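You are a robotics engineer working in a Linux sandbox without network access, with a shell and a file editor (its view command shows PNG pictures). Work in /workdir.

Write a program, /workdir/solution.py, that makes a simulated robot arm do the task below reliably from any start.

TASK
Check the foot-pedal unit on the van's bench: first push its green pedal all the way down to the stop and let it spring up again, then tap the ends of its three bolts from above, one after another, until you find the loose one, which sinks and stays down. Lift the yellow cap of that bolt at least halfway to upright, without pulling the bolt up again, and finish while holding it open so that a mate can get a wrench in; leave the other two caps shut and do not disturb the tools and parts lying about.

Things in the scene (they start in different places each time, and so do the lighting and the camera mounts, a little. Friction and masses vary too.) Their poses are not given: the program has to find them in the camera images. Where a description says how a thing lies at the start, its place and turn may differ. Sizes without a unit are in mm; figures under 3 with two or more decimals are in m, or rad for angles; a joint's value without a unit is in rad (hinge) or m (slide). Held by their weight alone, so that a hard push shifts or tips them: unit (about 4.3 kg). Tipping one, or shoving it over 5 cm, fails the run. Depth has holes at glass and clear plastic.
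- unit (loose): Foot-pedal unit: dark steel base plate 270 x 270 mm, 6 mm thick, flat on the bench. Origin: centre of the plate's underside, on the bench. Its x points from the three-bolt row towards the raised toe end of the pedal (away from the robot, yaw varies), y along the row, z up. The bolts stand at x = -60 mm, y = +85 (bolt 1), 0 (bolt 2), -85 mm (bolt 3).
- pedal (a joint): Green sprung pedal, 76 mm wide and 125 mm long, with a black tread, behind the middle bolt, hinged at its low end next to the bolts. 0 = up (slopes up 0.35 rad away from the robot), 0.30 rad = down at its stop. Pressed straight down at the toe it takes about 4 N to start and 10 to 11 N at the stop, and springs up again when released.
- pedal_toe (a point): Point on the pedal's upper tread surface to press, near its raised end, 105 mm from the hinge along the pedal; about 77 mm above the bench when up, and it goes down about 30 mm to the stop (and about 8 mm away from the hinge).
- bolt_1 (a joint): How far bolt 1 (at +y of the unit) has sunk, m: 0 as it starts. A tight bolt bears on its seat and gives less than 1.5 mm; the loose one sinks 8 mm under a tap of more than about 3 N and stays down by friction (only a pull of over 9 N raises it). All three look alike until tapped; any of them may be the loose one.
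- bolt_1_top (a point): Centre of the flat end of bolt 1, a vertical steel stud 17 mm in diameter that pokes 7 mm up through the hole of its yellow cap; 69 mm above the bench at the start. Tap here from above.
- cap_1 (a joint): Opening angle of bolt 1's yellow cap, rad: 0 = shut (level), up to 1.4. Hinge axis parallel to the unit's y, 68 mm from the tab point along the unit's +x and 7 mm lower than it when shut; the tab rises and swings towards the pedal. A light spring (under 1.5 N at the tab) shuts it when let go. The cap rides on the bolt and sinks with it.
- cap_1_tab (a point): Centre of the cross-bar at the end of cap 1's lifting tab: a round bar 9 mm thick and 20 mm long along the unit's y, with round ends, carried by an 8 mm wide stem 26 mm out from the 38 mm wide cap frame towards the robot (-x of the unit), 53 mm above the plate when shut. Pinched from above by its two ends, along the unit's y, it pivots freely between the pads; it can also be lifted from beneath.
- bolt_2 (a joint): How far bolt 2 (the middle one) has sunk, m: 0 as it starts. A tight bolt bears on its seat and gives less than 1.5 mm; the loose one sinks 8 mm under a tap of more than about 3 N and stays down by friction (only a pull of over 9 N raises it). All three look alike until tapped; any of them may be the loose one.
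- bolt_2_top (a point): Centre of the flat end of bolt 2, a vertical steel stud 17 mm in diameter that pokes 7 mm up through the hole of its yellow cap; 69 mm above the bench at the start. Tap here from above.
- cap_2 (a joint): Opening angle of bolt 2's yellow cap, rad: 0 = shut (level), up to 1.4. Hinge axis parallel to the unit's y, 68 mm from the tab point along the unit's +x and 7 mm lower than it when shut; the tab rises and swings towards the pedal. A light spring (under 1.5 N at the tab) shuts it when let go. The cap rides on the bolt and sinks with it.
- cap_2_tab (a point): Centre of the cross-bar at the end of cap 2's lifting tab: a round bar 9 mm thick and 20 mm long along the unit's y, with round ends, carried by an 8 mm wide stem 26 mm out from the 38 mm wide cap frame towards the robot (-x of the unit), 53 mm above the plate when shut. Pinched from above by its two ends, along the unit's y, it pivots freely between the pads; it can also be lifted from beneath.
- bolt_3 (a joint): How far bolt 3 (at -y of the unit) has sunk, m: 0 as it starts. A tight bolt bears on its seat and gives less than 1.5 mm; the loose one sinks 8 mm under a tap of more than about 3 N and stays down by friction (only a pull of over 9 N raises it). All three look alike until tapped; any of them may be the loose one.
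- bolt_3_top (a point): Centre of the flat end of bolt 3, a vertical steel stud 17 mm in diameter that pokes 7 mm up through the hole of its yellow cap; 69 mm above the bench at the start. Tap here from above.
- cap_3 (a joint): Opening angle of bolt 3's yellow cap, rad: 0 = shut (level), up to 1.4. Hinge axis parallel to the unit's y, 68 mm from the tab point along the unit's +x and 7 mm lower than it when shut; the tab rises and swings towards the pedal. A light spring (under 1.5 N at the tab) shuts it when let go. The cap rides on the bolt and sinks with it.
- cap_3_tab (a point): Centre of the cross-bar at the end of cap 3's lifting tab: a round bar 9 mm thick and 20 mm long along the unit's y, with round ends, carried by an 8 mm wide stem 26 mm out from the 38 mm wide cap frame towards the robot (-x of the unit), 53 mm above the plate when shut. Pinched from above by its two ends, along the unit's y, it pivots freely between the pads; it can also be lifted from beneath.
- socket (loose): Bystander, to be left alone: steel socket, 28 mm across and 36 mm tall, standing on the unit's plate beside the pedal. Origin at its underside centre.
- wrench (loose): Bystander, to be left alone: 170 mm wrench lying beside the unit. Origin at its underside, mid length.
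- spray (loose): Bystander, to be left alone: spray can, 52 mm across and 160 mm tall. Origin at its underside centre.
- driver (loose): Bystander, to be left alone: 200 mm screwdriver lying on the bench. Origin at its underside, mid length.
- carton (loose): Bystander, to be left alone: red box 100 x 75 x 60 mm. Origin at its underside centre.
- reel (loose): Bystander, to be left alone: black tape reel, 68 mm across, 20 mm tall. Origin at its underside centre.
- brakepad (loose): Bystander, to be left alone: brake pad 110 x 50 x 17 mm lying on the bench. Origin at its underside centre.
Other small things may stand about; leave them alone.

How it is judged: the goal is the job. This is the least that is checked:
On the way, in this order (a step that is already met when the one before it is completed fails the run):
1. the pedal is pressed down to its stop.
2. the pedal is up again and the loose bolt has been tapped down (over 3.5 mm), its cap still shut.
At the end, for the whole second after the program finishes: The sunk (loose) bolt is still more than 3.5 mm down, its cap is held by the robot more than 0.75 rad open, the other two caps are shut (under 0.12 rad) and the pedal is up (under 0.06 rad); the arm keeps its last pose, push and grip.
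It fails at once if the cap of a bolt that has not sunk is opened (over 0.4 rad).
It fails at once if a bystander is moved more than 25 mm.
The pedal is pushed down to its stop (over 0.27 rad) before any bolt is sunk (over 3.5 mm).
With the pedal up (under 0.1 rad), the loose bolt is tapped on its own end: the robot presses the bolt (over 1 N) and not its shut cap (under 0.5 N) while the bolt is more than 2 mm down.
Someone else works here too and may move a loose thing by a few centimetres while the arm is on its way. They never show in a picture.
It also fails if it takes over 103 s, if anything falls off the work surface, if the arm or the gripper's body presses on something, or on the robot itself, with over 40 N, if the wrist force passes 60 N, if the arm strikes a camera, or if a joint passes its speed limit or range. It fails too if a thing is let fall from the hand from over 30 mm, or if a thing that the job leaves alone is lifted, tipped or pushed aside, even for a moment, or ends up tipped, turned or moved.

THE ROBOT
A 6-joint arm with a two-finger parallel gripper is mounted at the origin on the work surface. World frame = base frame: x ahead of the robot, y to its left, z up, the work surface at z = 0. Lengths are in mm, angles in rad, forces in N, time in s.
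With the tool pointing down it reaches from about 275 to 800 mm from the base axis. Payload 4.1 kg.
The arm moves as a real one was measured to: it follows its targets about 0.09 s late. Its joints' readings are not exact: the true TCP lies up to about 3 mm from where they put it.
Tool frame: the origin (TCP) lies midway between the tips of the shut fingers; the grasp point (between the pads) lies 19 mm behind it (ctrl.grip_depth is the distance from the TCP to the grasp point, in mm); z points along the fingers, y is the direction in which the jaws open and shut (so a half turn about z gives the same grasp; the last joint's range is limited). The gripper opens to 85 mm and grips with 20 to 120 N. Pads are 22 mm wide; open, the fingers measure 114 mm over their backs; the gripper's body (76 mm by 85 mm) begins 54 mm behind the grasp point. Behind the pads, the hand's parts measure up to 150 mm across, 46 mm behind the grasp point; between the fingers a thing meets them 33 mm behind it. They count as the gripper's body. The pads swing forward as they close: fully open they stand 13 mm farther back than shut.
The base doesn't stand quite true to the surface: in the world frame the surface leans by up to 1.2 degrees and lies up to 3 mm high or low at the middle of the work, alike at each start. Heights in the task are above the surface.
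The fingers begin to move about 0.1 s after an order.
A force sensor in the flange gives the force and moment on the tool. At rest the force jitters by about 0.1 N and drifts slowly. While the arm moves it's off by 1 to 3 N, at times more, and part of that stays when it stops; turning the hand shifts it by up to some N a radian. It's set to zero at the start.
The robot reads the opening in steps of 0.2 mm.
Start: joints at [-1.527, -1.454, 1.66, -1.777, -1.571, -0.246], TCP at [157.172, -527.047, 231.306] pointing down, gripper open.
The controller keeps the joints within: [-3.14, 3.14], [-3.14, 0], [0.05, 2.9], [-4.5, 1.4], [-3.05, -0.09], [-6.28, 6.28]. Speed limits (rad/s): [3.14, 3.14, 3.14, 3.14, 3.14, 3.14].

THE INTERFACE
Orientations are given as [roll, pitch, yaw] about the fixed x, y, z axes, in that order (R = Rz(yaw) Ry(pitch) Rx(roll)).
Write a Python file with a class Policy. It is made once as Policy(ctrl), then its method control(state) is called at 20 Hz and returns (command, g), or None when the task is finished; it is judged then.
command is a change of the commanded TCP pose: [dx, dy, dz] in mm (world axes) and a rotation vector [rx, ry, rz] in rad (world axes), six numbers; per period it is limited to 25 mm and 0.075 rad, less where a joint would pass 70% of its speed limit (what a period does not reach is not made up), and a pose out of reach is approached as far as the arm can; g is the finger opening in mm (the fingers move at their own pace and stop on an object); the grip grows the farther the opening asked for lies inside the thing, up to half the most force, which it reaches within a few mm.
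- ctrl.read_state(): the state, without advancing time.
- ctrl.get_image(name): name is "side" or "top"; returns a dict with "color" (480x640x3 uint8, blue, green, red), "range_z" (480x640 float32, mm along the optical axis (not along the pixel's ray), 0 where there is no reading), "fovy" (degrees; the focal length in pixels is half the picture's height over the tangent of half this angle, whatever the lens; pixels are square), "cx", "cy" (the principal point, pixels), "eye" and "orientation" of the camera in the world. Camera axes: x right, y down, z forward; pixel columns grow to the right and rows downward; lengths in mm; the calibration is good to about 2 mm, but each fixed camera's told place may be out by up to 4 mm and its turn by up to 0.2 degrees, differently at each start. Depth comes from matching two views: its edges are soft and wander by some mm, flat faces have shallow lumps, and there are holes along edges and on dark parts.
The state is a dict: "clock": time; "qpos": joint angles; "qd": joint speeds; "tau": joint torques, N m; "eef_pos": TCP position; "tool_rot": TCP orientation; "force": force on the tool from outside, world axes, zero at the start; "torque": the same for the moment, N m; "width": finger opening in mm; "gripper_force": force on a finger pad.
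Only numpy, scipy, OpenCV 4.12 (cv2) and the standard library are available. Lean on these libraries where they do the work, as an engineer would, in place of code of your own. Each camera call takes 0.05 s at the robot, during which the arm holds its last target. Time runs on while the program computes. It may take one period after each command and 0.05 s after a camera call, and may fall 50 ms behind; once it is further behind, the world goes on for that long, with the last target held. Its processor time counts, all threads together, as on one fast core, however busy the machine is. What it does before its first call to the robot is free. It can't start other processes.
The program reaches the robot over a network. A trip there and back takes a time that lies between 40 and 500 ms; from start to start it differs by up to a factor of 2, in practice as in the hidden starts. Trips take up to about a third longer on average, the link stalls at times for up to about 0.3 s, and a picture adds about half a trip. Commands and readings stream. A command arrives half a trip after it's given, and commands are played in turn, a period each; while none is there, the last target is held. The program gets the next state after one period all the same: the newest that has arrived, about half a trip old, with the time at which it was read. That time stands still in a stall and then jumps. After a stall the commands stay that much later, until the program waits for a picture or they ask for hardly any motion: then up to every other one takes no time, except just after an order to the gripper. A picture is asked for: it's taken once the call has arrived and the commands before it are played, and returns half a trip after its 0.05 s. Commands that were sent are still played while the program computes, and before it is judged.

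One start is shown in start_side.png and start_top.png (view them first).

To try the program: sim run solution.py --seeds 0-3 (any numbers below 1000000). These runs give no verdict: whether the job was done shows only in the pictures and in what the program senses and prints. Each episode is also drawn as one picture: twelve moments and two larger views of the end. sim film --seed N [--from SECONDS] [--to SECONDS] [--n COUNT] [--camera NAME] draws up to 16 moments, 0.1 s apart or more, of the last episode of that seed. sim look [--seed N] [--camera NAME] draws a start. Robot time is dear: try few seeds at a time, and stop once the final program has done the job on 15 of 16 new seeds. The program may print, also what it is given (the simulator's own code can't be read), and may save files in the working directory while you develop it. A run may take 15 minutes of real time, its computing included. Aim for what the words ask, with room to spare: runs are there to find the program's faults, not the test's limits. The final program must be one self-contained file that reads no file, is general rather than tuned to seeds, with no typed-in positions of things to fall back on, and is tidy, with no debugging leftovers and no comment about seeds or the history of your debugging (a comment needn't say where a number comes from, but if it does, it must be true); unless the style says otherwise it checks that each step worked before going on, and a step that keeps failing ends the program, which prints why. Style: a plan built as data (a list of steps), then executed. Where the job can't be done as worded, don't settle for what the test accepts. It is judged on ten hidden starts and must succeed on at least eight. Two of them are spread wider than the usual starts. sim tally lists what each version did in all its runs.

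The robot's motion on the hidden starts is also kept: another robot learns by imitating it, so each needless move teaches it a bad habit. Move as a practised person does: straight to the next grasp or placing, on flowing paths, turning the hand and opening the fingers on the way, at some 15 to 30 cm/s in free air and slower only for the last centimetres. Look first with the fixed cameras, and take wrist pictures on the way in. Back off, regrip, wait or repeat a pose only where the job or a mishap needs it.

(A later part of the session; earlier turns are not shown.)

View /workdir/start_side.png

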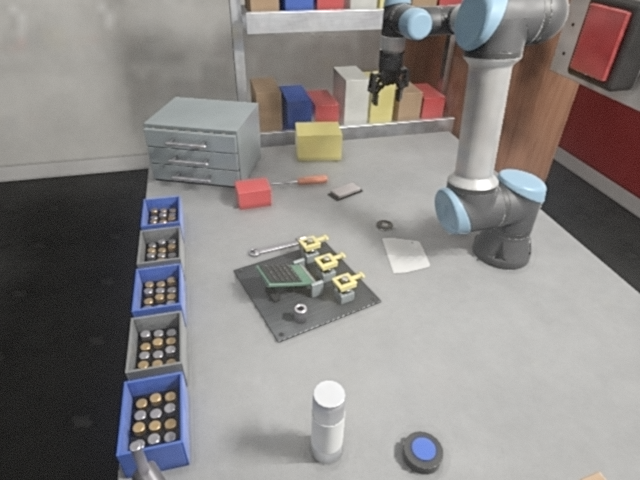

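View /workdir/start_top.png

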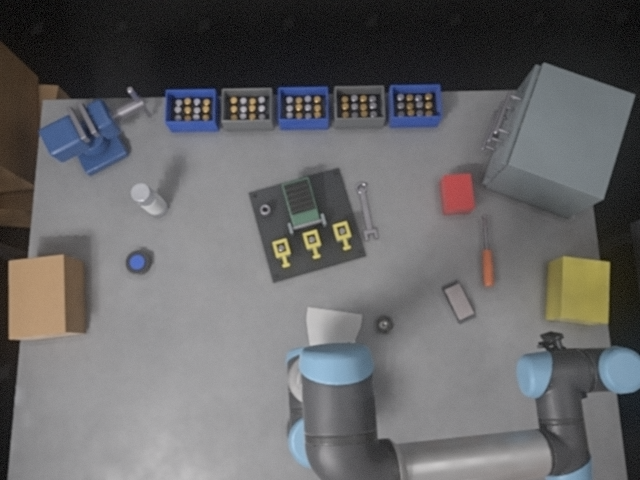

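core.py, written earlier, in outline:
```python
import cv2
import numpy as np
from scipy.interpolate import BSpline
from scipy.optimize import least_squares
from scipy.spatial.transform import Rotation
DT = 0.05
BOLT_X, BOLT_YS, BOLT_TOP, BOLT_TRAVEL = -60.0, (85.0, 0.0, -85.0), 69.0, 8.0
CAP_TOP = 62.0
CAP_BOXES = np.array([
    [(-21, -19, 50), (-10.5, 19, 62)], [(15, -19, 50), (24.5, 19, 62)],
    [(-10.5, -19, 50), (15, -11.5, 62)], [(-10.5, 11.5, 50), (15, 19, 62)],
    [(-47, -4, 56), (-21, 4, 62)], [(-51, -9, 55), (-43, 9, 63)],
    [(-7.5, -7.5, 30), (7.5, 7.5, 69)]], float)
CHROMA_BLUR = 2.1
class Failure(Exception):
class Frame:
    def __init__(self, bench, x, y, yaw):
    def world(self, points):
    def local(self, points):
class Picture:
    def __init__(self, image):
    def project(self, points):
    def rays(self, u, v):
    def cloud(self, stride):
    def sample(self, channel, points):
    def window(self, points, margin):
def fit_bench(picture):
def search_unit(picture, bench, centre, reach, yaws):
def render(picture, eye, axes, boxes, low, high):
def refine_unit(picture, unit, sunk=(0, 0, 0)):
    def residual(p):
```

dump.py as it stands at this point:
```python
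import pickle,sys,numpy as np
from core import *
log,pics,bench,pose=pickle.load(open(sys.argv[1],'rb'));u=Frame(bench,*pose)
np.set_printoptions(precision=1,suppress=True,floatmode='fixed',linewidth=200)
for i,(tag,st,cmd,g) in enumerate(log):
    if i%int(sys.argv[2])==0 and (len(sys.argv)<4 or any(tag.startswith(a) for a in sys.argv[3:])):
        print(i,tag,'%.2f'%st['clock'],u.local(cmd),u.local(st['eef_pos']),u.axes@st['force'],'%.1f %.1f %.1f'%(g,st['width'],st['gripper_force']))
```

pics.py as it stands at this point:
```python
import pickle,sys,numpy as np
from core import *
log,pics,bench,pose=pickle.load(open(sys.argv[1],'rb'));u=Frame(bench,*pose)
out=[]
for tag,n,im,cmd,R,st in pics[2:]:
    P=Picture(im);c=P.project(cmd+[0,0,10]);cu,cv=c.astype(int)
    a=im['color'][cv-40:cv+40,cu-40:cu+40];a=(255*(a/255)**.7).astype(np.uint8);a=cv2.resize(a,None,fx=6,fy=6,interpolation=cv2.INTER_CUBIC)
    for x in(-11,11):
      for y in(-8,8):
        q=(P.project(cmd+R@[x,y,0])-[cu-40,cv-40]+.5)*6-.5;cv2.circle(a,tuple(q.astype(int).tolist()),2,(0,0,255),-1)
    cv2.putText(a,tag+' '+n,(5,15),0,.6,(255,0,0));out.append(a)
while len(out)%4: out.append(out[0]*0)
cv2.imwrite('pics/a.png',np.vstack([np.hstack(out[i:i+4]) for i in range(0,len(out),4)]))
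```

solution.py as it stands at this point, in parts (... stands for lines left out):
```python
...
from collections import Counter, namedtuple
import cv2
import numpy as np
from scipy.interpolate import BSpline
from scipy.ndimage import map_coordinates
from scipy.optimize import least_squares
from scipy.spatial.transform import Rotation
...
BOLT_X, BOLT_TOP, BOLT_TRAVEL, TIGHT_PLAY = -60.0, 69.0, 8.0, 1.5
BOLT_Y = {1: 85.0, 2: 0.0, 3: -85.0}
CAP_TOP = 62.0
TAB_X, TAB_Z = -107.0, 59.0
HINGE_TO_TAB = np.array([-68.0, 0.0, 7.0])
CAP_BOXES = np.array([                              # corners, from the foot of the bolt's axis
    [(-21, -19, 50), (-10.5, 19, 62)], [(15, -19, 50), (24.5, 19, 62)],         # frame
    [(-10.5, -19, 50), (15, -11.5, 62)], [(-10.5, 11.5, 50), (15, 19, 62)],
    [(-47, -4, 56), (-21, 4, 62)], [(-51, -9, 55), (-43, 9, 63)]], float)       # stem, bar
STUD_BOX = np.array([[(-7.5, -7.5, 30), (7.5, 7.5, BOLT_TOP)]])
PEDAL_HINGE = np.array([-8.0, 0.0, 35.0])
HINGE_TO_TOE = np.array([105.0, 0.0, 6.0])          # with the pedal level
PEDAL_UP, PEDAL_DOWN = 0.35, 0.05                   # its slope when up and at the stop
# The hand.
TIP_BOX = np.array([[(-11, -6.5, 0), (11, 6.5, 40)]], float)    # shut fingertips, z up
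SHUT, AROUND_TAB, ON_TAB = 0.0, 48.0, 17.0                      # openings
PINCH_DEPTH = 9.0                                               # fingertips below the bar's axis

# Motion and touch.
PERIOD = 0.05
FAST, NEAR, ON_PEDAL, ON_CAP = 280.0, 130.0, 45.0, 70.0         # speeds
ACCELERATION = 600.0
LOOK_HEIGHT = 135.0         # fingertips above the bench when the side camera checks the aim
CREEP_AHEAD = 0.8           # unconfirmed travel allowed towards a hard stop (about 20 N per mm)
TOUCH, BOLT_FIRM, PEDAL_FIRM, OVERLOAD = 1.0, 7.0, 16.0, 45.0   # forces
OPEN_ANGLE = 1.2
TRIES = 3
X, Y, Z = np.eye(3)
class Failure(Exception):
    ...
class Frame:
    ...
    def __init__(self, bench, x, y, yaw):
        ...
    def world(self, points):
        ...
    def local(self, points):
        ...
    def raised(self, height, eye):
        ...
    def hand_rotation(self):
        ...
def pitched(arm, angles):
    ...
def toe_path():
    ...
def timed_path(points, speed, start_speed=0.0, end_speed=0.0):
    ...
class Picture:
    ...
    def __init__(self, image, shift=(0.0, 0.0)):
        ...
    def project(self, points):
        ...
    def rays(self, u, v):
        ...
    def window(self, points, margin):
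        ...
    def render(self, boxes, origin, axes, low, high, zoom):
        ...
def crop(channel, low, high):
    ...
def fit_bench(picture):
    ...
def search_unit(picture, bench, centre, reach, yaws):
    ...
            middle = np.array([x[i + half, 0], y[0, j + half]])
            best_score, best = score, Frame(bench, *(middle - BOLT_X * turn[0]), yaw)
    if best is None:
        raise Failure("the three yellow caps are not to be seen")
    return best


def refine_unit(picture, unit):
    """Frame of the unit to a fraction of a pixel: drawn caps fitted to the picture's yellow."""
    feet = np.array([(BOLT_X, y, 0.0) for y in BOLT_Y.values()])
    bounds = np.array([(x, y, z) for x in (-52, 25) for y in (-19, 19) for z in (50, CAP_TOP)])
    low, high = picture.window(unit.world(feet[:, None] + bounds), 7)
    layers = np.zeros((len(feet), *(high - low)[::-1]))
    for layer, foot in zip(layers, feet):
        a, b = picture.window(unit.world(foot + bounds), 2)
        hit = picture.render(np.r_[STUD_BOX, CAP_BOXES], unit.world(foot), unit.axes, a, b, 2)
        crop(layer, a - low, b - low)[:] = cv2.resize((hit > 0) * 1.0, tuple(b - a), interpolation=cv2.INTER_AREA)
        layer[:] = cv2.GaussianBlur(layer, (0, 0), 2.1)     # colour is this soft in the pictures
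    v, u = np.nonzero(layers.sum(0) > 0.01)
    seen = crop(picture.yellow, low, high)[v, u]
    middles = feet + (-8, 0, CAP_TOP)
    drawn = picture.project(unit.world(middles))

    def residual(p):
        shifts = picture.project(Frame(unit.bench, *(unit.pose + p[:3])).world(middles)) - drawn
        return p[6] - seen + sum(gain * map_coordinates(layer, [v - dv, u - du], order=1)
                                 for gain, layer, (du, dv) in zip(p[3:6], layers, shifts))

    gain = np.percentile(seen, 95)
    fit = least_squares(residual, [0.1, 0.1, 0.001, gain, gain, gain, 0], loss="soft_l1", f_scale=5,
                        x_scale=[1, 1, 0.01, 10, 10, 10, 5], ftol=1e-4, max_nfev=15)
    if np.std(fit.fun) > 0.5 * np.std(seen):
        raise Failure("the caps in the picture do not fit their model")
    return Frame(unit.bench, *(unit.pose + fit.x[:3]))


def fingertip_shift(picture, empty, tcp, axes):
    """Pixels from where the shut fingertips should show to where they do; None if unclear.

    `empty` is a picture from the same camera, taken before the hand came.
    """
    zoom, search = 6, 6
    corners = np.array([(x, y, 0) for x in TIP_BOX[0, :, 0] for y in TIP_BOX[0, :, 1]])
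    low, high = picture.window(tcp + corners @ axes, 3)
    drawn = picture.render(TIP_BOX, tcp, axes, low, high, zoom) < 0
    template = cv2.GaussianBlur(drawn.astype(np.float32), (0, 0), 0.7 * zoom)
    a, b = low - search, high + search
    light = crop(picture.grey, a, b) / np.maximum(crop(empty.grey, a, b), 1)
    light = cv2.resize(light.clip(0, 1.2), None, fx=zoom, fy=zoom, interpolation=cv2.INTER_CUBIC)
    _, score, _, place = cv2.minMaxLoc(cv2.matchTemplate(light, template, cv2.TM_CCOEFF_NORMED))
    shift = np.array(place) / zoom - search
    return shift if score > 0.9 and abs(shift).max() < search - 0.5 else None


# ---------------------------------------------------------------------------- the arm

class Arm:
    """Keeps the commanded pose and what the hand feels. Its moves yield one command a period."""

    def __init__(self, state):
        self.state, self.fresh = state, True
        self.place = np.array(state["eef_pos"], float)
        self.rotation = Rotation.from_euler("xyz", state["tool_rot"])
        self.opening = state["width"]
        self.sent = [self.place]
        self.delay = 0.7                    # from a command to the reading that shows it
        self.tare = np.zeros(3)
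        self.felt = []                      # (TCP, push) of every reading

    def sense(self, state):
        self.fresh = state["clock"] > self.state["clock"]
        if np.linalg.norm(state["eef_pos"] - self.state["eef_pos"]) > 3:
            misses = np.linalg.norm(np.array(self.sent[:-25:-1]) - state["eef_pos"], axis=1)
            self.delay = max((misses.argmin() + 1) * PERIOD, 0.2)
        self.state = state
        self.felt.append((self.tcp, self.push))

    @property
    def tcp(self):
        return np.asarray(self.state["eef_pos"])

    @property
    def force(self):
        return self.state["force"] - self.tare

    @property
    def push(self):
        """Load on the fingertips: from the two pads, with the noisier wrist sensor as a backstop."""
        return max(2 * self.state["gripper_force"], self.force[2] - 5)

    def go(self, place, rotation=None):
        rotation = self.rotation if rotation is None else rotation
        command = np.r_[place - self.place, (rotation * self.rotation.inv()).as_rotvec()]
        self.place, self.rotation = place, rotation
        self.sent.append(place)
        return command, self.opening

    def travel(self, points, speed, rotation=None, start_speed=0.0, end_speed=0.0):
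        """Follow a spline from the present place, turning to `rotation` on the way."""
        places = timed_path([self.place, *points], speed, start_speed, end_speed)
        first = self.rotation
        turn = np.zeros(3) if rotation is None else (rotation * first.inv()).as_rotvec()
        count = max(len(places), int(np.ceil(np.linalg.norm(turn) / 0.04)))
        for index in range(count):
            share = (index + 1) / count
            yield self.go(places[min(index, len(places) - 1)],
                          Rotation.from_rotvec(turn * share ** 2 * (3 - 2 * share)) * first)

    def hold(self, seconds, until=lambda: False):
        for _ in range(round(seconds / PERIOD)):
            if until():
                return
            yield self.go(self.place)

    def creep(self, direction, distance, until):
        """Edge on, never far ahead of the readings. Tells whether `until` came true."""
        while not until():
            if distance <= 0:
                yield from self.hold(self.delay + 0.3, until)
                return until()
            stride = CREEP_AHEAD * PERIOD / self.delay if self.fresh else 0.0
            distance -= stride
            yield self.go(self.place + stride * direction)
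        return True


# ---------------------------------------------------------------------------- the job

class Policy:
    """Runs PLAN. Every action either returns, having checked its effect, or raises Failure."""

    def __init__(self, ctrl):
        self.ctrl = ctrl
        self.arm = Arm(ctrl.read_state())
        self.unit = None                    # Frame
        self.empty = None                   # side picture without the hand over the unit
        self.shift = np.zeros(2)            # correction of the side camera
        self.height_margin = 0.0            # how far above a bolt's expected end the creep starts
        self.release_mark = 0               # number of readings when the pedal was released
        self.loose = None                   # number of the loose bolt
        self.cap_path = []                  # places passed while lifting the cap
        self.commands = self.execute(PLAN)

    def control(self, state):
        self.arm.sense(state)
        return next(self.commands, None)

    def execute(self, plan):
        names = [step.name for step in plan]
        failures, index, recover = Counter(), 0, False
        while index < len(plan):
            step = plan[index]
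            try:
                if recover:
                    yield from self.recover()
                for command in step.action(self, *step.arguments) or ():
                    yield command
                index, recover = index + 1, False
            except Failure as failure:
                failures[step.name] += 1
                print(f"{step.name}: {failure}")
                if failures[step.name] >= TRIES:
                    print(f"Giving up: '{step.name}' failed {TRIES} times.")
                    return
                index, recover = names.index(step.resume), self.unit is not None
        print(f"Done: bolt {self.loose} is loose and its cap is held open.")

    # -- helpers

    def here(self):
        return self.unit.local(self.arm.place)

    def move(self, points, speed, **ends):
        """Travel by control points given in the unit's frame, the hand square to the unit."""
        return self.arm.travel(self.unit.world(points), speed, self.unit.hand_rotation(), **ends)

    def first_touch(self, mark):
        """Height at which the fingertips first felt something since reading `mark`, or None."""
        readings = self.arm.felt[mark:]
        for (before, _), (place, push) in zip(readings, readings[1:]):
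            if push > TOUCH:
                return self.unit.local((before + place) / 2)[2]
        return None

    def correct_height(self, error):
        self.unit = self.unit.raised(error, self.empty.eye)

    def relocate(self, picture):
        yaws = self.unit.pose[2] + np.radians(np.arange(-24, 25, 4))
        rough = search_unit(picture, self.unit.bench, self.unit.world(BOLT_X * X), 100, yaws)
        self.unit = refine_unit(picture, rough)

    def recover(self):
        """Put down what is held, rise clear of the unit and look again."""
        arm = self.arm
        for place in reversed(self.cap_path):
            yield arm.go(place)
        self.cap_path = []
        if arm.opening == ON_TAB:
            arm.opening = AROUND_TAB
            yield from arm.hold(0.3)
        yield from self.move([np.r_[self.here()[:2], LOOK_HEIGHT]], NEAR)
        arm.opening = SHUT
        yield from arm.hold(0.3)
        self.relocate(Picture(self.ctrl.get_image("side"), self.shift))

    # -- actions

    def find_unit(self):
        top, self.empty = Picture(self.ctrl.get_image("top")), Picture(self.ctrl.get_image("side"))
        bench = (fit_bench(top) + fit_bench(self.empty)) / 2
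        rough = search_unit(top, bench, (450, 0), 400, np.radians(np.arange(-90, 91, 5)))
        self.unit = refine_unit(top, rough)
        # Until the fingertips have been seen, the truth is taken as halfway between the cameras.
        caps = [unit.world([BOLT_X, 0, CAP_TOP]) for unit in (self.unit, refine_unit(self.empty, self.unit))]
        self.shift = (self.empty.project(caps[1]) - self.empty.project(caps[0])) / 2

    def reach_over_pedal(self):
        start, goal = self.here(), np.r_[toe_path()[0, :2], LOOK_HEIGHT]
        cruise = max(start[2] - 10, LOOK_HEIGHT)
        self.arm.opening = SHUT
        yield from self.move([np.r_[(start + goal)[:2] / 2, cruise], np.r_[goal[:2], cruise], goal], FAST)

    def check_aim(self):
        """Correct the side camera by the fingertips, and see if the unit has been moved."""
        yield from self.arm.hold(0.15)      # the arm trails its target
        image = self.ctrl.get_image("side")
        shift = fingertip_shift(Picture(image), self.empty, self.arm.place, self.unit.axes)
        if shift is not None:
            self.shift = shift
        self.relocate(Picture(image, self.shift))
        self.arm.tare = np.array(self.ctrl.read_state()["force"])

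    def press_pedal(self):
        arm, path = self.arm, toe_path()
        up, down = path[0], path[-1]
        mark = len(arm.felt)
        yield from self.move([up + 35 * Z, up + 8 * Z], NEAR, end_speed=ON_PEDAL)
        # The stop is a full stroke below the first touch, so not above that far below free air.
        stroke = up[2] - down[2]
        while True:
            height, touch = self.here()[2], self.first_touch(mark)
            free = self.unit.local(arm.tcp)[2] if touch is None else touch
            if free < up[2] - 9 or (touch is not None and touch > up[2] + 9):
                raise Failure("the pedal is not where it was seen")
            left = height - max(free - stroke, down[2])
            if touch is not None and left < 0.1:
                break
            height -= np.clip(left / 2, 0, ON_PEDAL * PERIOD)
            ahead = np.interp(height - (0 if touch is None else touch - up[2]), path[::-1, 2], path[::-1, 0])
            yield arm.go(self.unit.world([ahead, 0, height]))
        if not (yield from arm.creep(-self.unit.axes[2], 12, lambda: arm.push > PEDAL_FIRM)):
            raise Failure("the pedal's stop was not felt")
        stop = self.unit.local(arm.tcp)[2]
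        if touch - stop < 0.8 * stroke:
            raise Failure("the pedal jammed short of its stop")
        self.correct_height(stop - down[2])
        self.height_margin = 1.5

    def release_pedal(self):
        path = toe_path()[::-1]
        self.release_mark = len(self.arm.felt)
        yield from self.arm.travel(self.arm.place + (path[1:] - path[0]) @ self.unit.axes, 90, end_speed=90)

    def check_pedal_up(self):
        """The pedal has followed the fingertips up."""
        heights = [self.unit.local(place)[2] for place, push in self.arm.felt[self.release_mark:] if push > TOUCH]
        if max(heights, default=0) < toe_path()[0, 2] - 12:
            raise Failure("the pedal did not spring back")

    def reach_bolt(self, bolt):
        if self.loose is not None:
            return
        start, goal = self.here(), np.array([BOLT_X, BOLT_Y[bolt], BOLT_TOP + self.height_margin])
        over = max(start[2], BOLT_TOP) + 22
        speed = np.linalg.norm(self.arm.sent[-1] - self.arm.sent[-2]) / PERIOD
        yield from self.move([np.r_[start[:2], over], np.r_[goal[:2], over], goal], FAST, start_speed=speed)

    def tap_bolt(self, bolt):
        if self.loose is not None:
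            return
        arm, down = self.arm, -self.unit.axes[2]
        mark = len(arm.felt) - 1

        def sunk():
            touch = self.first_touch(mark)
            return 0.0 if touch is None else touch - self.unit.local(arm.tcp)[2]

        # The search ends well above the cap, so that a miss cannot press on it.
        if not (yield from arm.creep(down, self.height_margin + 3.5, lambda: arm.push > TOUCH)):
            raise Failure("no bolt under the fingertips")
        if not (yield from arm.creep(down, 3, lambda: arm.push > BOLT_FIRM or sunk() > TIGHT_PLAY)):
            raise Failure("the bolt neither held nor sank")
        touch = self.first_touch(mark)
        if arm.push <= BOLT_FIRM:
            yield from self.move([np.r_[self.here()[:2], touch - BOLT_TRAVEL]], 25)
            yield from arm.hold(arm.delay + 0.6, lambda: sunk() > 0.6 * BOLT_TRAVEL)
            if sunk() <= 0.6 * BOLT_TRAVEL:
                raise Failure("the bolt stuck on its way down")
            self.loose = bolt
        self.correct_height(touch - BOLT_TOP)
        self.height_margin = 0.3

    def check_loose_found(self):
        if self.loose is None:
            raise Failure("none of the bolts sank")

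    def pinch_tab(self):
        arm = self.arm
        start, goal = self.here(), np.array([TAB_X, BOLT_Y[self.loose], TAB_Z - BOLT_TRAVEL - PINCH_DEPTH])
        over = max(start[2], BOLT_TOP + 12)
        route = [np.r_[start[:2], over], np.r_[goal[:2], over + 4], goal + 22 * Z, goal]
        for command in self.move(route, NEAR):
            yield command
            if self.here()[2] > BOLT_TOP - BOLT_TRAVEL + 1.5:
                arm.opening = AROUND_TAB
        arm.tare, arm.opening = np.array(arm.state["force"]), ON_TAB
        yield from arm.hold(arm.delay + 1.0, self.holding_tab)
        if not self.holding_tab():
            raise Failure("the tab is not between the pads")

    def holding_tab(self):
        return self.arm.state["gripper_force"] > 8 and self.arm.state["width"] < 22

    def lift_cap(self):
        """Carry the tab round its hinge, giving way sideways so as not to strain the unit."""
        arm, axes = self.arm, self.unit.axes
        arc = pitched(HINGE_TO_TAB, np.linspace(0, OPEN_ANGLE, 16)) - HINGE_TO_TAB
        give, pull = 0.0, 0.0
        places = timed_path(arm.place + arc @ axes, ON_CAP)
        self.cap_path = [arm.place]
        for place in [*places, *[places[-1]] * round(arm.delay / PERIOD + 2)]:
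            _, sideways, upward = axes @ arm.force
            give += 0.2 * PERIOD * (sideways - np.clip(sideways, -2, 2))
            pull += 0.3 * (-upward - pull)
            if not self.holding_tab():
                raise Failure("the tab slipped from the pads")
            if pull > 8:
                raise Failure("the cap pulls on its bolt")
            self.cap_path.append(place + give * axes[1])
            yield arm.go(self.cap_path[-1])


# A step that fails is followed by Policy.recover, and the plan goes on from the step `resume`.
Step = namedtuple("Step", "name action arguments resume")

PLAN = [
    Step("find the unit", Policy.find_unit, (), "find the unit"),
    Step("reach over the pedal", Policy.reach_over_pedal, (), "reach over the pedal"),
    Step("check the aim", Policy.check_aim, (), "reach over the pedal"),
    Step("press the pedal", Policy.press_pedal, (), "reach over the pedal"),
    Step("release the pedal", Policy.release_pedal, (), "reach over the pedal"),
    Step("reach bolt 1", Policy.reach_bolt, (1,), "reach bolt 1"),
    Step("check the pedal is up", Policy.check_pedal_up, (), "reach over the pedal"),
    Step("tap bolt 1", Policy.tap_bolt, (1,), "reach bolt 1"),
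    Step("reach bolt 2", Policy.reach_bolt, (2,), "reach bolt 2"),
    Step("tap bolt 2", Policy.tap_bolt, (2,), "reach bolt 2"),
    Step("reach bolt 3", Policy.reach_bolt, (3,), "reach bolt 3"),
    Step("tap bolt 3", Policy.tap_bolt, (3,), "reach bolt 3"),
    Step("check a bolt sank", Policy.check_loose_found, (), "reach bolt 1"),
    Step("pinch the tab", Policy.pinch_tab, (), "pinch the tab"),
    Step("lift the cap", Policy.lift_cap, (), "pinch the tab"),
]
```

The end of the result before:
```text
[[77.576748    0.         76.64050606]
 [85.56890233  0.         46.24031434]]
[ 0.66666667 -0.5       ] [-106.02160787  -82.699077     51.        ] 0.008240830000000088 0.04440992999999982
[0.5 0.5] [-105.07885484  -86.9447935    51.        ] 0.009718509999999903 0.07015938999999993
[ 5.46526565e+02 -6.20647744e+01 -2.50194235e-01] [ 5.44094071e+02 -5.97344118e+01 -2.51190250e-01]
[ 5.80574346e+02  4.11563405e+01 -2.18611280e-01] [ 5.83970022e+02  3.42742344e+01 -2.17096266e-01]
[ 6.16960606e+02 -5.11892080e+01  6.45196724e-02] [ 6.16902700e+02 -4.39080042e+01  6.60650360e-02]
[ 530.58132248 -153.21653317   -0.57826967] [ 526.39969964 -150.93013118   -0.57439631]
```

```bash
cd /workdir; python3 - <<'E'
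s=open('solution.py').read()
s=s.replace('''def refine_unit(picture, unit):''','''def refine_unit(picture, unit, sunk_bolt=None):''')
s=s.replace('''feet = np.array([(BOLT_X, y, 0.0) for y in BOLT_Y.values()])''','''feet = np.array([(BOLT_X, y, -BOLT_TRAVEL * (bolt == sunk_bolt)) for bolt, y in BOLT_Y.items()])''')
s=s.replace('''self.unit = refine_unit(picture, rough)

    def recover''','''self.unit = refine_unit(picture, rough, self.loose)

    def recover''')
a=s.index("        touch = self.first_touch(mark)\n        if arm.push <= BOLT_FIRM:");b=s.index("    def pinch_tab")
s=s[:a]+'''        if arm.push <= BOLT_FIRM:
            self.loose = bolt
        self.correct_height(self.first_touch(mark) - BOLT_TOP)
        self.height_margin = 0.3

    def check_loose_found(self):
        if self.loose is None:
            raise Failure("none of the bolts sank")

    def sink_bolt(self):
        arm, top = self.arm, np.array([BOLT_X, BOLT_Y[self.loose], BOLT_TOP])
        if self.here()[2] > BOLT_TOP:
            yield from self.move([top + 30 * Z, top], NEAR, end_speed=ON_BOLT)
        yield from arm.travel([arm.place + (BOLT_TOP - BOLT_TRAVEL - self.here()[2]) * self.unit.axes[2]], ON_BOLT)

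        def down():
            return self.unit.local(arm.tcp)[2] < BOLT_TOP - 0.6 * BOLT_TRAVEL

        yield from arm.hold(arm.delay + 0.6, down)
        if not down():
            raise Failure("the bolt stuck on its way down")

'''+s[b:]
s=s.replace("FAST, NEAR, ON_PEDAL, ON_CAP = 280.0, 130.0, 45.0, 70.0         # speeds","FAST, NEAR, ON_PEDAL, ON_BOLT, ON_CAP = 280.0, 130.0, 45.0, 25.0, 70.0      # speeds")
s=s.replace('''    Step("pinch the tab", Policy.pinch_tab, (), "pinch the tab"),
    Step("lift the cap", Policy.lift_cap, (), "pinch the tab"),''','''    Step("push the loose bolt home", Policy.sink_bolt, (), "push the loose bolt home"),
    Step("pinch the tab", Policy.pinch_tab, (), "pinch the tab"),
    Step("lift the cap", Policy.lift_cap, (), "push the loose bolt home"),''')
open('solution.py','w').write(s)
E
cat > dev_tail.py <<'E'

import pickle
_P=Policy
class _C:
    def __init__(s,c,o): s.c,s.o=c,o
    def read_state(s): return s.c.read_state()
    def get_image(s,n):
        im=s.c.get_image(n);a=s.o.arm;s.o.pics.append((s.o.tag,n,im,a.place.copy(),a.rotation.as_matrix(),s.c.read_state()));return im
def _wrap(step):
    def act(self,*a):
        self.tag=step.name.replace(' ','_');t=self.arm.state['clock'];u0=self.unit;n=len(self.arm.felt)
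        yield from step.action(self,*a) or ()
        t1=self.arm.state['clock'];u=self.unit
        if t1>t or u is not u0:
            m='  %-26s %.2f+%.2f dly %.2f peak %.0f'%(step.name,t,t1-t,self.arm.delay,max([p for _,p in self.arm.felt[n:]],default=0))
            if u0 is None: m+=' pose %s tilt %s shift %s'%((u.pose*[1,1,57.3]).round(1),np.degrees(u.bench[:2]).round(2),self.shift.round(1))
            elif u is not u0: m+=' moved %s %.2f shift %s'%(u0.local(u.origin).round(1),57.3*(u.pose-u0.pose)[2],self.shift.round(1))
            if 'pinch' in step.name: self.y0=self.here()[1]
            if 'lift' in step.name: m+=' give %.1f F %s w %.1f'%(self.here()[1]-self.y0,(u.axes@self.arm.force).round(1),self.arm.state['width'])
            print(m)
    return step._replace(action=act)
PLAN=[_wrap(s) for s in PLAN]
class Policy(_P):
    def __init__(s,ctrl):
        s.pics=[];s.log=[];s.tag='';super().__init__(_C(ctrl,s))
    def control(s,st):
        s.log.append((s.tag,st,s.arm.place.copy(),s.arm.opening));r=super().control(st)
        if r is None:
            s.tag='end';s.ctrl.get_image('side')
            fn='/workdir/data/r_%d.pkl'%(s.pics[0][2]['eye'][0]*1000);print(fn)
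            pickle.dump((s.log,s.pics,s.unit.bench,s.unit.pose),open(fn,'wb'))
        return r
E
cat solution.py dev_tail.py > dev.py; sim run dev.py --seeds 1-3
```

```text
seed 1: ran (18.78 s, 0.17 s of it while the program computed)
  peaks (forces smoothed over 0.04 s; joint_speed as a share of its limit): {'wrist_N': 23.0, 'joint_speed': 0.19}
  printed:
      find the unit              0.00+0.00 dly 0.70 peak 0 pose [580.9  41.3 -12.5] tilt [ 0.22 -0.31] shift [-1.  -0.9]
      reach over the pedal       0.00+4.22 dly 0.45 peak 0
      check the aim              4.22+0.13 dly 0.45 peak 0 moved [ 2.1 -3.7 -0. ] -0.07 shift [-1.  -0.9]
      press the pedal            4.36+3.45 dly 0.45 peak 17 moved [0.  0.5 0.4] 0.00 shift [-1.  -0.9]
      release the pedal          7.81+0.45 dly 0.45 peak 22
      reach bolt 1               8.26+1.00 dly 0.45 peak 10
      tap bolt 1                 9.26+1.30 dly 0.45 peak 8 moved [0.  0.9 0.8] 0.00 shift [-1.  -0.9]
      reach bolt 2               10.56+0.80 dly 0.45 peak 17
      tap bolt 2                 11.36+1.50 dly 0.45 peak 3 moved [-0. -0. -0.] 0.00 shift [-1.  -0.9]
      push the loose bolt home   12.86+0.55 dly 0.45 peak 3
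      pinch the tab              13.41+1.55 dly 0.45 peak 37
      lift the cap               14.96+1.84 dly 0.45 peak 39 give -0.3 F [-3.  -4.1  1.5] w 17.3
    Done: bolt 2 is loose and its cap is held open.
    /workdir/data/r_166657.pkl
seed 2: ran (19.08 s, 0.12 s of it while the program computed)
  peaks (forces smoothed over 0.04 s; joint_speed as a share of its limit): {'wrist_N': 21.98, 'joint_speed': 0.24}
  printed:
      find the unit              0.00+0.00 dly 0.70 peak 0 pose [617.  -51.    3.8] tilt [ 0.49 -0.39] shift [0.2 1.1]
      reach over the pedal       0.00+4.20 dly 0.50 peak 0
      check the aim              4.20+0.16 dly 0.50 peak 0 moved [0.6 4.6 0. ] 0.05 shift [0.2 1.1]
      press the pedal            4.36+5.35 dly 0.50 peak 17 moved [-0.7 -2.7 -2.2] 0.00 shift [0.2 1.1]
      release the pedal          9.71+0.45 dly 0.50 peak 22
      reach bolt 1               10.16+0.99 dly 0.50 peak 10
      tap bolt 1                 11.15+1.76 dly 0.50 peak 3 moved [0.3 1.3 1.1] 0.00 shift [0.2 1.1]
      push the loose bolt home   12.91+0.60 dly 0.50 peak 3
      pinch the tab              13.51+1.60 dly 0.50 peak 37
      lift the cap               15.11+1.90 dly 0.50 peak 39 give -0.4 F [-2.6 -4.2 -2.2] w 17.3
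    Done: bolt 1 is loose and its cap is held open.
    /workdir/data/r_176325.pkl
seed 3: ran (15.42 s, 0.16 s of it while the program computed)
  peaks (forces smoothed over 0.04 s; joint_speed as a share of its limit): {'wrist_N': 22.58, 'joint_speed': 0.18}
  printed:
      find the unit              0.00+0.00 dly 0.70 peak 0 pose [547.  -62.3 -14.4] tilt [ 0.19 -0.56] shift [ 0.6 -0.1]
      reach over the pedal       0.00+3.67 dly 0.40 peak 0
      check the aim              3.67+0.15 dly 0.40 peak 0 moved [-1.4  2.9  0. ] 0.12 shift [ 0.7 -0.8]
      press the pedal            3.83+2.82 dly 0.40 peak 16 moved [-0.   1.5  1.1] 0.00 shift [ 0.7 -0.8]
      release the pedal          6.64+0.45 dly 0.40 peak 22
      reach bolt 1               7.09+1.01 dly 0.40 peak 9
      tap bolt 1                 8.10+1.55 dly 0.45 peak 3 moved [-0.   1.3  1. ] 0.00 shift [ 0.7 -0.8]
      push the loose bolt home   9.65+0.54 dly 0.45 peak 3
      pinch the tab              10.19+1.56 dly 0.40 peak 39
      lift the cap               11.75+1.79 dly 0.40 peak 39 give -1.0 F [-2.4 -3.8 -0.1] w 17.3
    Done: bolt 1 is loose and its cap is held open.
    /workdir/data/r_189583.pkl
seed 1 drawn, picture: /workdir/pics/film_9_1.png
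seed 2 drawn, picture: /workdir/pics/film_9_2.png
seed 3 drawn, picture: /workdir/pics/film_9_3.png
3 run
```

```bash
cd /workdir; cat > t3.py <<'E'
from solution import *
import pickle,glob,time,sys
out=[]
for fn in sorted(glob.glob('data/r_*')):
    log,pics,bench,pose=pickle.load(open(fn,'rb'));u=Frame(bench,*pose)
    row=[]
    for k,c in((1,2),(2,2),(-1,-1)):
        im=pics[k][2];cmd=pics[c][3];P=Picture(im);cu,cv=P.project(cmd).astype(int)
        a=cv2.resize(im['color'][cv-25:cv+25,cu-25:cu+25],None,fx=8,fy=8,interpolation=cv2.INTER_CUBIC)
        for x in(-11,11):
          for y in(-6.5,6.5):
            q=(P.project(cmd+np.array([x,y,0])@u.axes)-[cu-25,cv-25]+.5)*8-.5;cv2.circle(a,tuple(q.astype(int).tolist()),2,(0,0,255),-1)
        row.append(a)
    out.append(np.vstack(row))
cv2.imwrite('pics/a.png',np.hstack(out))
E
python3 t3.py; sed -i 's/from core/from solution/' dump.py; python3 dump.py data/r_176325.pkl 2 press pinch lift
```

View /workdir/pics/a.png

```text
66 press_the_pedal 5.01 [ 77.3  -3.2 135.1] [ 77.3  -3.3 136.1] [0.3 0.9 0.2] 0.0 0.0 0.0
68 press_the_pedal 5.11 [ 77.5  -2.1 129.0] [ 77.3  -3.4 136.1] [0.3 0.9 0.2] 0.0 0.0 0.0
70 press_the_pedal 5.21 [ 77.7  -0.4 117.6] [ 77.3  -3.4 136.1] [0.1 0.9 0.6] 0.0 0.0 0.0
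72 press_the_pedal 5.30 [ 77.8   0.7 105.0] [ 77.3  -3.3 136.1] [0.2 1.2 0.2] 0.0 0.0 0.0
74 press_the_pedal 5.41 [77.9  1.3 93.0] [ 77.4  -3.3 135.7] [0.0 1.5 1.1] 0.0 0.0 0.0
76 press_the_pedal 5.51 [77.9  1.3 85.7] [ 77.5  -2.5 131.6] [-1.1  1.1  1.0] 0.0 0.0 0.0
78 press_the_pedal 5.61 [77.9  1.3 85.7] [ 77.8  -1.1 122.2] [-0.2  1.6  0.6] 0.0 0.0 0.0
80 press_the_pedal 5.71 [77.9  1.3 85.7] [ 77.8   0.2 110.4] [0.4 0.6 0.9] 0.0 0.0 0.0
82 press_the_pedal 5.81 [77.9  1.3 81.2] [77.9  1.0 98.3] [-0.3  1.5 -0.4] 0.0 0.0 0.0
84 press_the_pedal 5.91 [78.3  1.3 76.7] [77.8  1.3 88.7] [-0.2  1.6 -0.3] 0.0 0.0 0.0
86 press_the_pedal 6.01 [80.1  1.3 72.2] [77.7  1.4 85.7] [-0.4  1.7  0.1] 0.0 0.0 0.0
88 press_the_pedal 6.10 [81.6  1.3 67.7] [77.9  1.3 85.7] [-0.2  1.9  0.3] 0.0 0.0 0.0
90 press_the_pedal 6.21 [83.0  1.3 63.2] [78.0  1.3 83.3] [-0.2  1.4  0.4] 0.0 0.0 0.0
92 press_the_pedal 6.31 [84.1  1.3 58.7] [78.1  1.4 78.8] [ 0.1  0.8 -0.3] 0.0 0.0 0.0
94 press_the_pedal 6.41 [84.9  1.3 54.2] [79.5  1.3 74.6] [-1.6  1.6  4.1] 0.0 -0.0 2.2
96 press_the_pedal 6.51 [85.6  1.3 49.7] [81.1  1.3 70.3] [-2.2  1.4  5.3] 0.0 -0.0 2.6
98 press_the_pedal 6.60 [85.8  1.3 47.9] [82.5  1.3 66.2] [-2.3  1.5  5.7] 0.0 -0.0 3.0
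100 press_the_pedal 6.71 [85.9  1.3 47.5] [83.9  1.3 61.4] [-0.8  1.8  6.2] 0.0 -0.0 3.5
102 press_the_pedal 6.81 [85.9  1.3 47.3] [84.9  1.3 57.1] [-0.4  1.9  8.3] 0.0 -0.0 3.9
104 press_the_pedal 6.91 [85.9  1.3 47.2] [85.8  1.3 52.7] [-1.4  2.6  8.7] 0.0 -0.0 4.3
106 press_the_pedal 7.01 [85.9  1.3 47.0] [86.2  1.3 49.6] [-0.5  2.2  9.6] 0.0 -0.0 4.6
108 press_the_pedal 7.11 [85.9  1.3 46.9] [86.4  1.3 48.7] [-1.3  2.2  9.8] 0.0 -0.0 4.7
110 press_the_pedal 7.20 [85.9  1.3 46.7] [86.4  1.3 48.5] [-1.7  2.1  9.9] 0.0 -0.0 4.7
112 press_the_pedal 7.31 [85.9  1.3 46.5] [86.4  1.3 48.3] [-1.6  2.6 10.1] 0.0 -0.0 4.7
114 press_the_pedal 7.41 [85.9  1.3 46.4] [86.4  1.3 48.1] [-1.8  2.8 10.2] 0.0 -0.0 4.7
116 press_the_pedal 7.51 [85.9  1.3 46.2] [86.5  1.3 48.0] [-1.4  2.6  9.7] 0.0 -0.0 4.7
118 press_the_pedal 7.61 [85.9  1.3 46.1] [86.5  1.3 47.9] [-1.1  2.7 10.3] 0.0 -0.0 4.8
120 press_the_pedal 7.70 [85.9  1.3 45.9] [86.5  1.3 47.8] [-1.2  2.8  9.7] 0.0 -0.0 4.8
122 press_the_pedal 7.79 [85.9  1.3 45.7] [86.5  1.3 47.6] [-1.2  2.7  9.9] 0.0 -0.0 4.8
124 press_the_pedal 7.91 [85.9  1.3 45.6] [86.5  1.3 47.4] [-1.0  2.7  9.8] 0.0 -0.0 4.8
126 press_the_pedal 8.01 [85.9  1.3 45.4] [86.6  1.3 47.3] [-0.8  2.5 10.1] 0.0 -0.0 4.8
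128 press_the_pedal 8.10 [85.9  1.3 45.3] [86.5  1.3 47.2] [-0.6  2.3 10.4] 0.0 -0.0 4.8
130 press_the_pedal 8.21 [85.9  1.3 45.1] [86.6  1.3 47.0] [-0.6  2.6  9.9] 0.0 -0.0 4.9
132 press_the_pedal 8.31 [85.9  1.3 44.9] [86.6  1.3 46.8] [-0.5  2.7  9.9] 0.0 -0.0 4.9
134 press_the_pedal 8.41 [85.9  1.3 44.8] [86.6  1.3 46.7] [-0.1  2.5 10.4] 0.0 -0.0 4.9
136 press_the_pedal 8.51 [85.9  1.3 44.6] [86.6  1.3 46.5] [-0.2  2.3  9.9] 0.0 -0.0 4.9
138 press_the_pedal 8.61 [85.9  1.3 44.5] [86.6  1.3 46.4] [ 0.0  2.1 10.0] 0.0 -0.0 4.9
140 press_the_pedal 8.71 [85.9  1.3 44.3] [86.6  1.3 46.2] [ 0.1  2.3 10.0] 0.0 -0.0 5.0
142 press_the_pedal 8.81 [85.9  1.3 44.1] [86.6  1.3 46.1] [ 0.5  1.8 10.3] 0.0 -0.0 5.0
144 press_the_pedal 8.90 [85.9  1.3 44.0] [86.7  1.3 46.0] [ 0.7  2.3 10.0] 0.0 -0.0 5.0
146 press_the_pedal 9.01 [85.9  1.3 43.8] [86.7  1.3 45.8] [ 0.5  2.4 10.3] 0.0 -0.0 5.0
148 press_the_pedal 9.11 [85.9  1.3 43.7] [86.7  1.3 45.7] [ 0.6  2.5 10.3] 0.0 -0.0 5.0
150 press_the_pedal 9.21 [85.9  1.3 43.5] [86.7  1.3 45.5] [ 0.8  2.1 10.3] 0.0 -0.0 5.1
152 press_the_pedal 9.31 [85.9  1.3 43.3] [86.7  1.3 45.4] [ 0.3  2.4 11.6] 0.0 -0.0 5.7
154 press_the_pedal 9.40 [85.9  1.3 43.2] [86.7  1.3 45.3] [-0.5  2.6 12.8] 0.0 -0.0 6.3
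156 press_the_pedal 9.51 [85.9  1.3 43.0] [86.8  1.3 45.3] [-1.2  2.5 14.3] 0.0 -0.0 7.0
158 press_the_pedal 9.61 [85.9  1.3 42.9] [86.8  1.2 45.2] [-2.0  3.0 15.6] 0.0 -0.0 7.7
160 press_the_pedal 9.71 [85.9  1.3 42.7] [86.8  1.2 45.2] [-2.7  2.8 16.8] 0.0 -0.0 8.3
238 pinch_the_tab 13.60 [-60.6  83.7  64.6] [-60.4  83.6  62.0] [-1.8  1.1  2.8] 0.0 0.0 1.4
240 pinch_the_tab 13.71 [-64.2  83.8  72.8] [-60.4  83.6  61.2] [-1.3  1.5  2.7] 48.0 0.0 1.4
242 pinch_the_tab 13.80 [-74.6  84.1  79.3] [-60.4  83.7  61.1] [-1.3  1.5  2.6] 48.0 0.0 1.4
244 pinch_the_tab 13.90 [-86.9  84.4  80.5] [-60.4  83.7  61.1] [-0.9  1.5  2.3] 48.0 0.0 1.3
246 pinch_the_tab 14.01 [-98.8  84.8  77.1] [-60.6  83.7  62.7] [-0.3  1.0 -1.2] 48.0 0.0 0.0
248 pinch_the_tab 14.11 [-105.5   85.0   67.1] [-62.5  83.7  68.9] [ 1.6  1.3 -0.4] 48.0 3.6 0.0
250 pinch_the_tab 14.21 [-106.9   85.0   54.8] [-69.8  83.9  76.6] [0.2 1.7 0.3] 48.0 18.4 0.0
252 pinch_the_tab 14.31 [-107.0   85.0   45.6] [-81.2  84.2  80.2] [0.8 2.4 0.3] 48.0 33.3 0.0
254 pinch_the_tab 14.41 [-107.0   85.0   42.0] [-93.3  84.6  78.9] [0.1 1.1 1.1] 48.0 47.3 0.0
256 pinch_the_tab 14.51 [-107.0   85.0   42.0] [-102.5   84.8   72.0] [-1.0  1.1  0.4] 17.0 47.9 0.0
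258 pinch_the_tab 14.61 [-107.0   85.0   42.0] [-106.1   85.0   60.5] [0.0 1.8 0.2] 17.0 47.9 0.0
260 pinch_the_tab 14.71 [-107.0   85.0   42.0] [-107.0   85.0   49.6] [ 0.2  1.5 -1.1] 17.0 47.9 0.0
262 pinch_the_tab 14.81 [-107.0   85.0   42.0] [-107.1   85.0   43.5] [-0.6  1.4 -0.6] 17.0 47.9 0.0
264 pinch_the_tab 14.91 [-107.0   85.0   42.0] [-107.1   85.0   42.0] [-0.5  1.3  0.1] 17.0 44.4 0.0
266 pinch_the_tab 15.01 [-107.0   85.0   42.0] [-107.0   85.0   42.0] [-0.3  1.4  0.2] 17.0 29.8 0.0
268 pinch_the_tab 15.11 [-107.0   85.0   42.0] [-106.7   84.2   42.3] [1.4 1.0 1.0] 17.0 17.5 18.3
270 lift_the_cap 15.21 [-106.4   85.0   45.9] [-106.7   84.6   42.2] [ 1.5 -1.4  0.9] 17.0 17.3 19.4
272 lift_the_cap 15.31 [-105.0   85.0   52.4] [-106.7   84.7   42.3] [ 1.5 -1.5  0.9] 17.0 17.3 19.4
274 lift_the_cap 15.41 [-103.0   85.0   58.9] [-106.7   84.6   42.3] [ 1.3 -1.5  1.0] 17.0 17.3 19.4
276 lift_the_cap 15.51 [-100.3   85.0   65.1] [-106.7   84.6   42.3] [ 1.4 -1.2  0.7] 17.0 17.3 19.4
278 lift_the_cap 15.61 [-97.1  85.0  71.0] [-106.6   84.7   44.1] [ 2.2 -1.3 -1.6] 17.0 17.3 19.3
280 lift_the_cap 15.71 [-93.2  84.9  76.5] [-105.6   84.7   49.5] [ 1.5 -1.9 -1.7] 17.0 17.3 19.3
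282 lift_the_cap 15.80 [-88.9  84.9  81.6] [-104.0   84.7   55.4] [ 1.0 -0.8 -2.0] 17.0 17.3 19.3
284 lift_the_cap 15.91 [-84.0  84.9  86.3] [-101.5   84.6   62.2] [ 0.6 -0.9 -2.1] 17.0 17.3 19.3
286 lift_the_cap 16.01 [-78.8  84.9  90.5] [-98.6  84.6  68.2] [-0.4 -2.4 -1.6] 17.0 17.3 19.3
288 lift_the_cap 16.11 [-73.1  84.9  94.2] [-95.1  84.6  73.9] [-1.4 -1.9 -2.1] 17.0 17.3 19.3
290 lift_the_cap 16.20 [-67.1  84.9  97.2] [-91.4  84.6  78.8] [-0.4 -2.4 -2.2] 17.0 17.3 19.3
292 lift_the_cap 16.31 [-60.8  84.8  99.7] [-86.4  84.6  84.1] [-1.0 -1.9 -1.5] 17.0 17.3 19.2
294 lift_the_cap 16.41 [-57.1  84.8 100.9] [-81.3  84.5  88.5] [-1.1 -2.7 -2.3] 17.0 17.3 19.2
296 lift_the_cap 16.51 [-57.1  84.8 100.9] [-75.9  84.5  92.4] [-1.3 -3.1 -1.6] 17.0 17.3 19.3
298 lift_the_cap 16.61 [-57.1  84.7 100.9] [-70.0  84.4  95.7] [-2.7 -2.1 -0.9] 17.0 17.3 19.3
300 lift_the_cap 16.71 [-57.1  84.7 100.9] [-63.9  84.4  98.5] [-2.2 -3.3 -1.6] 17.0 17.3 19.3
302 lift_the_cap 16.81 [-57.1  84.7 100.9] [-58.8  84.3 100.4] [-2.0 -3.5 -0.3] 17.0 17.3 19.3
304 lift_the_cap 16.90 [-57.1  84.6 100.9] [-57.4  84.3 100.8] [-2.7 -3.3 -0.0] 17.0 17.3 19.3
306 lift_the_cap 17.01 [-57.1  84.6 100.9] [-57.3  84.3 100.8] [-2.5 -3.1 -1.1] 17.0 17.3 19.3
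```

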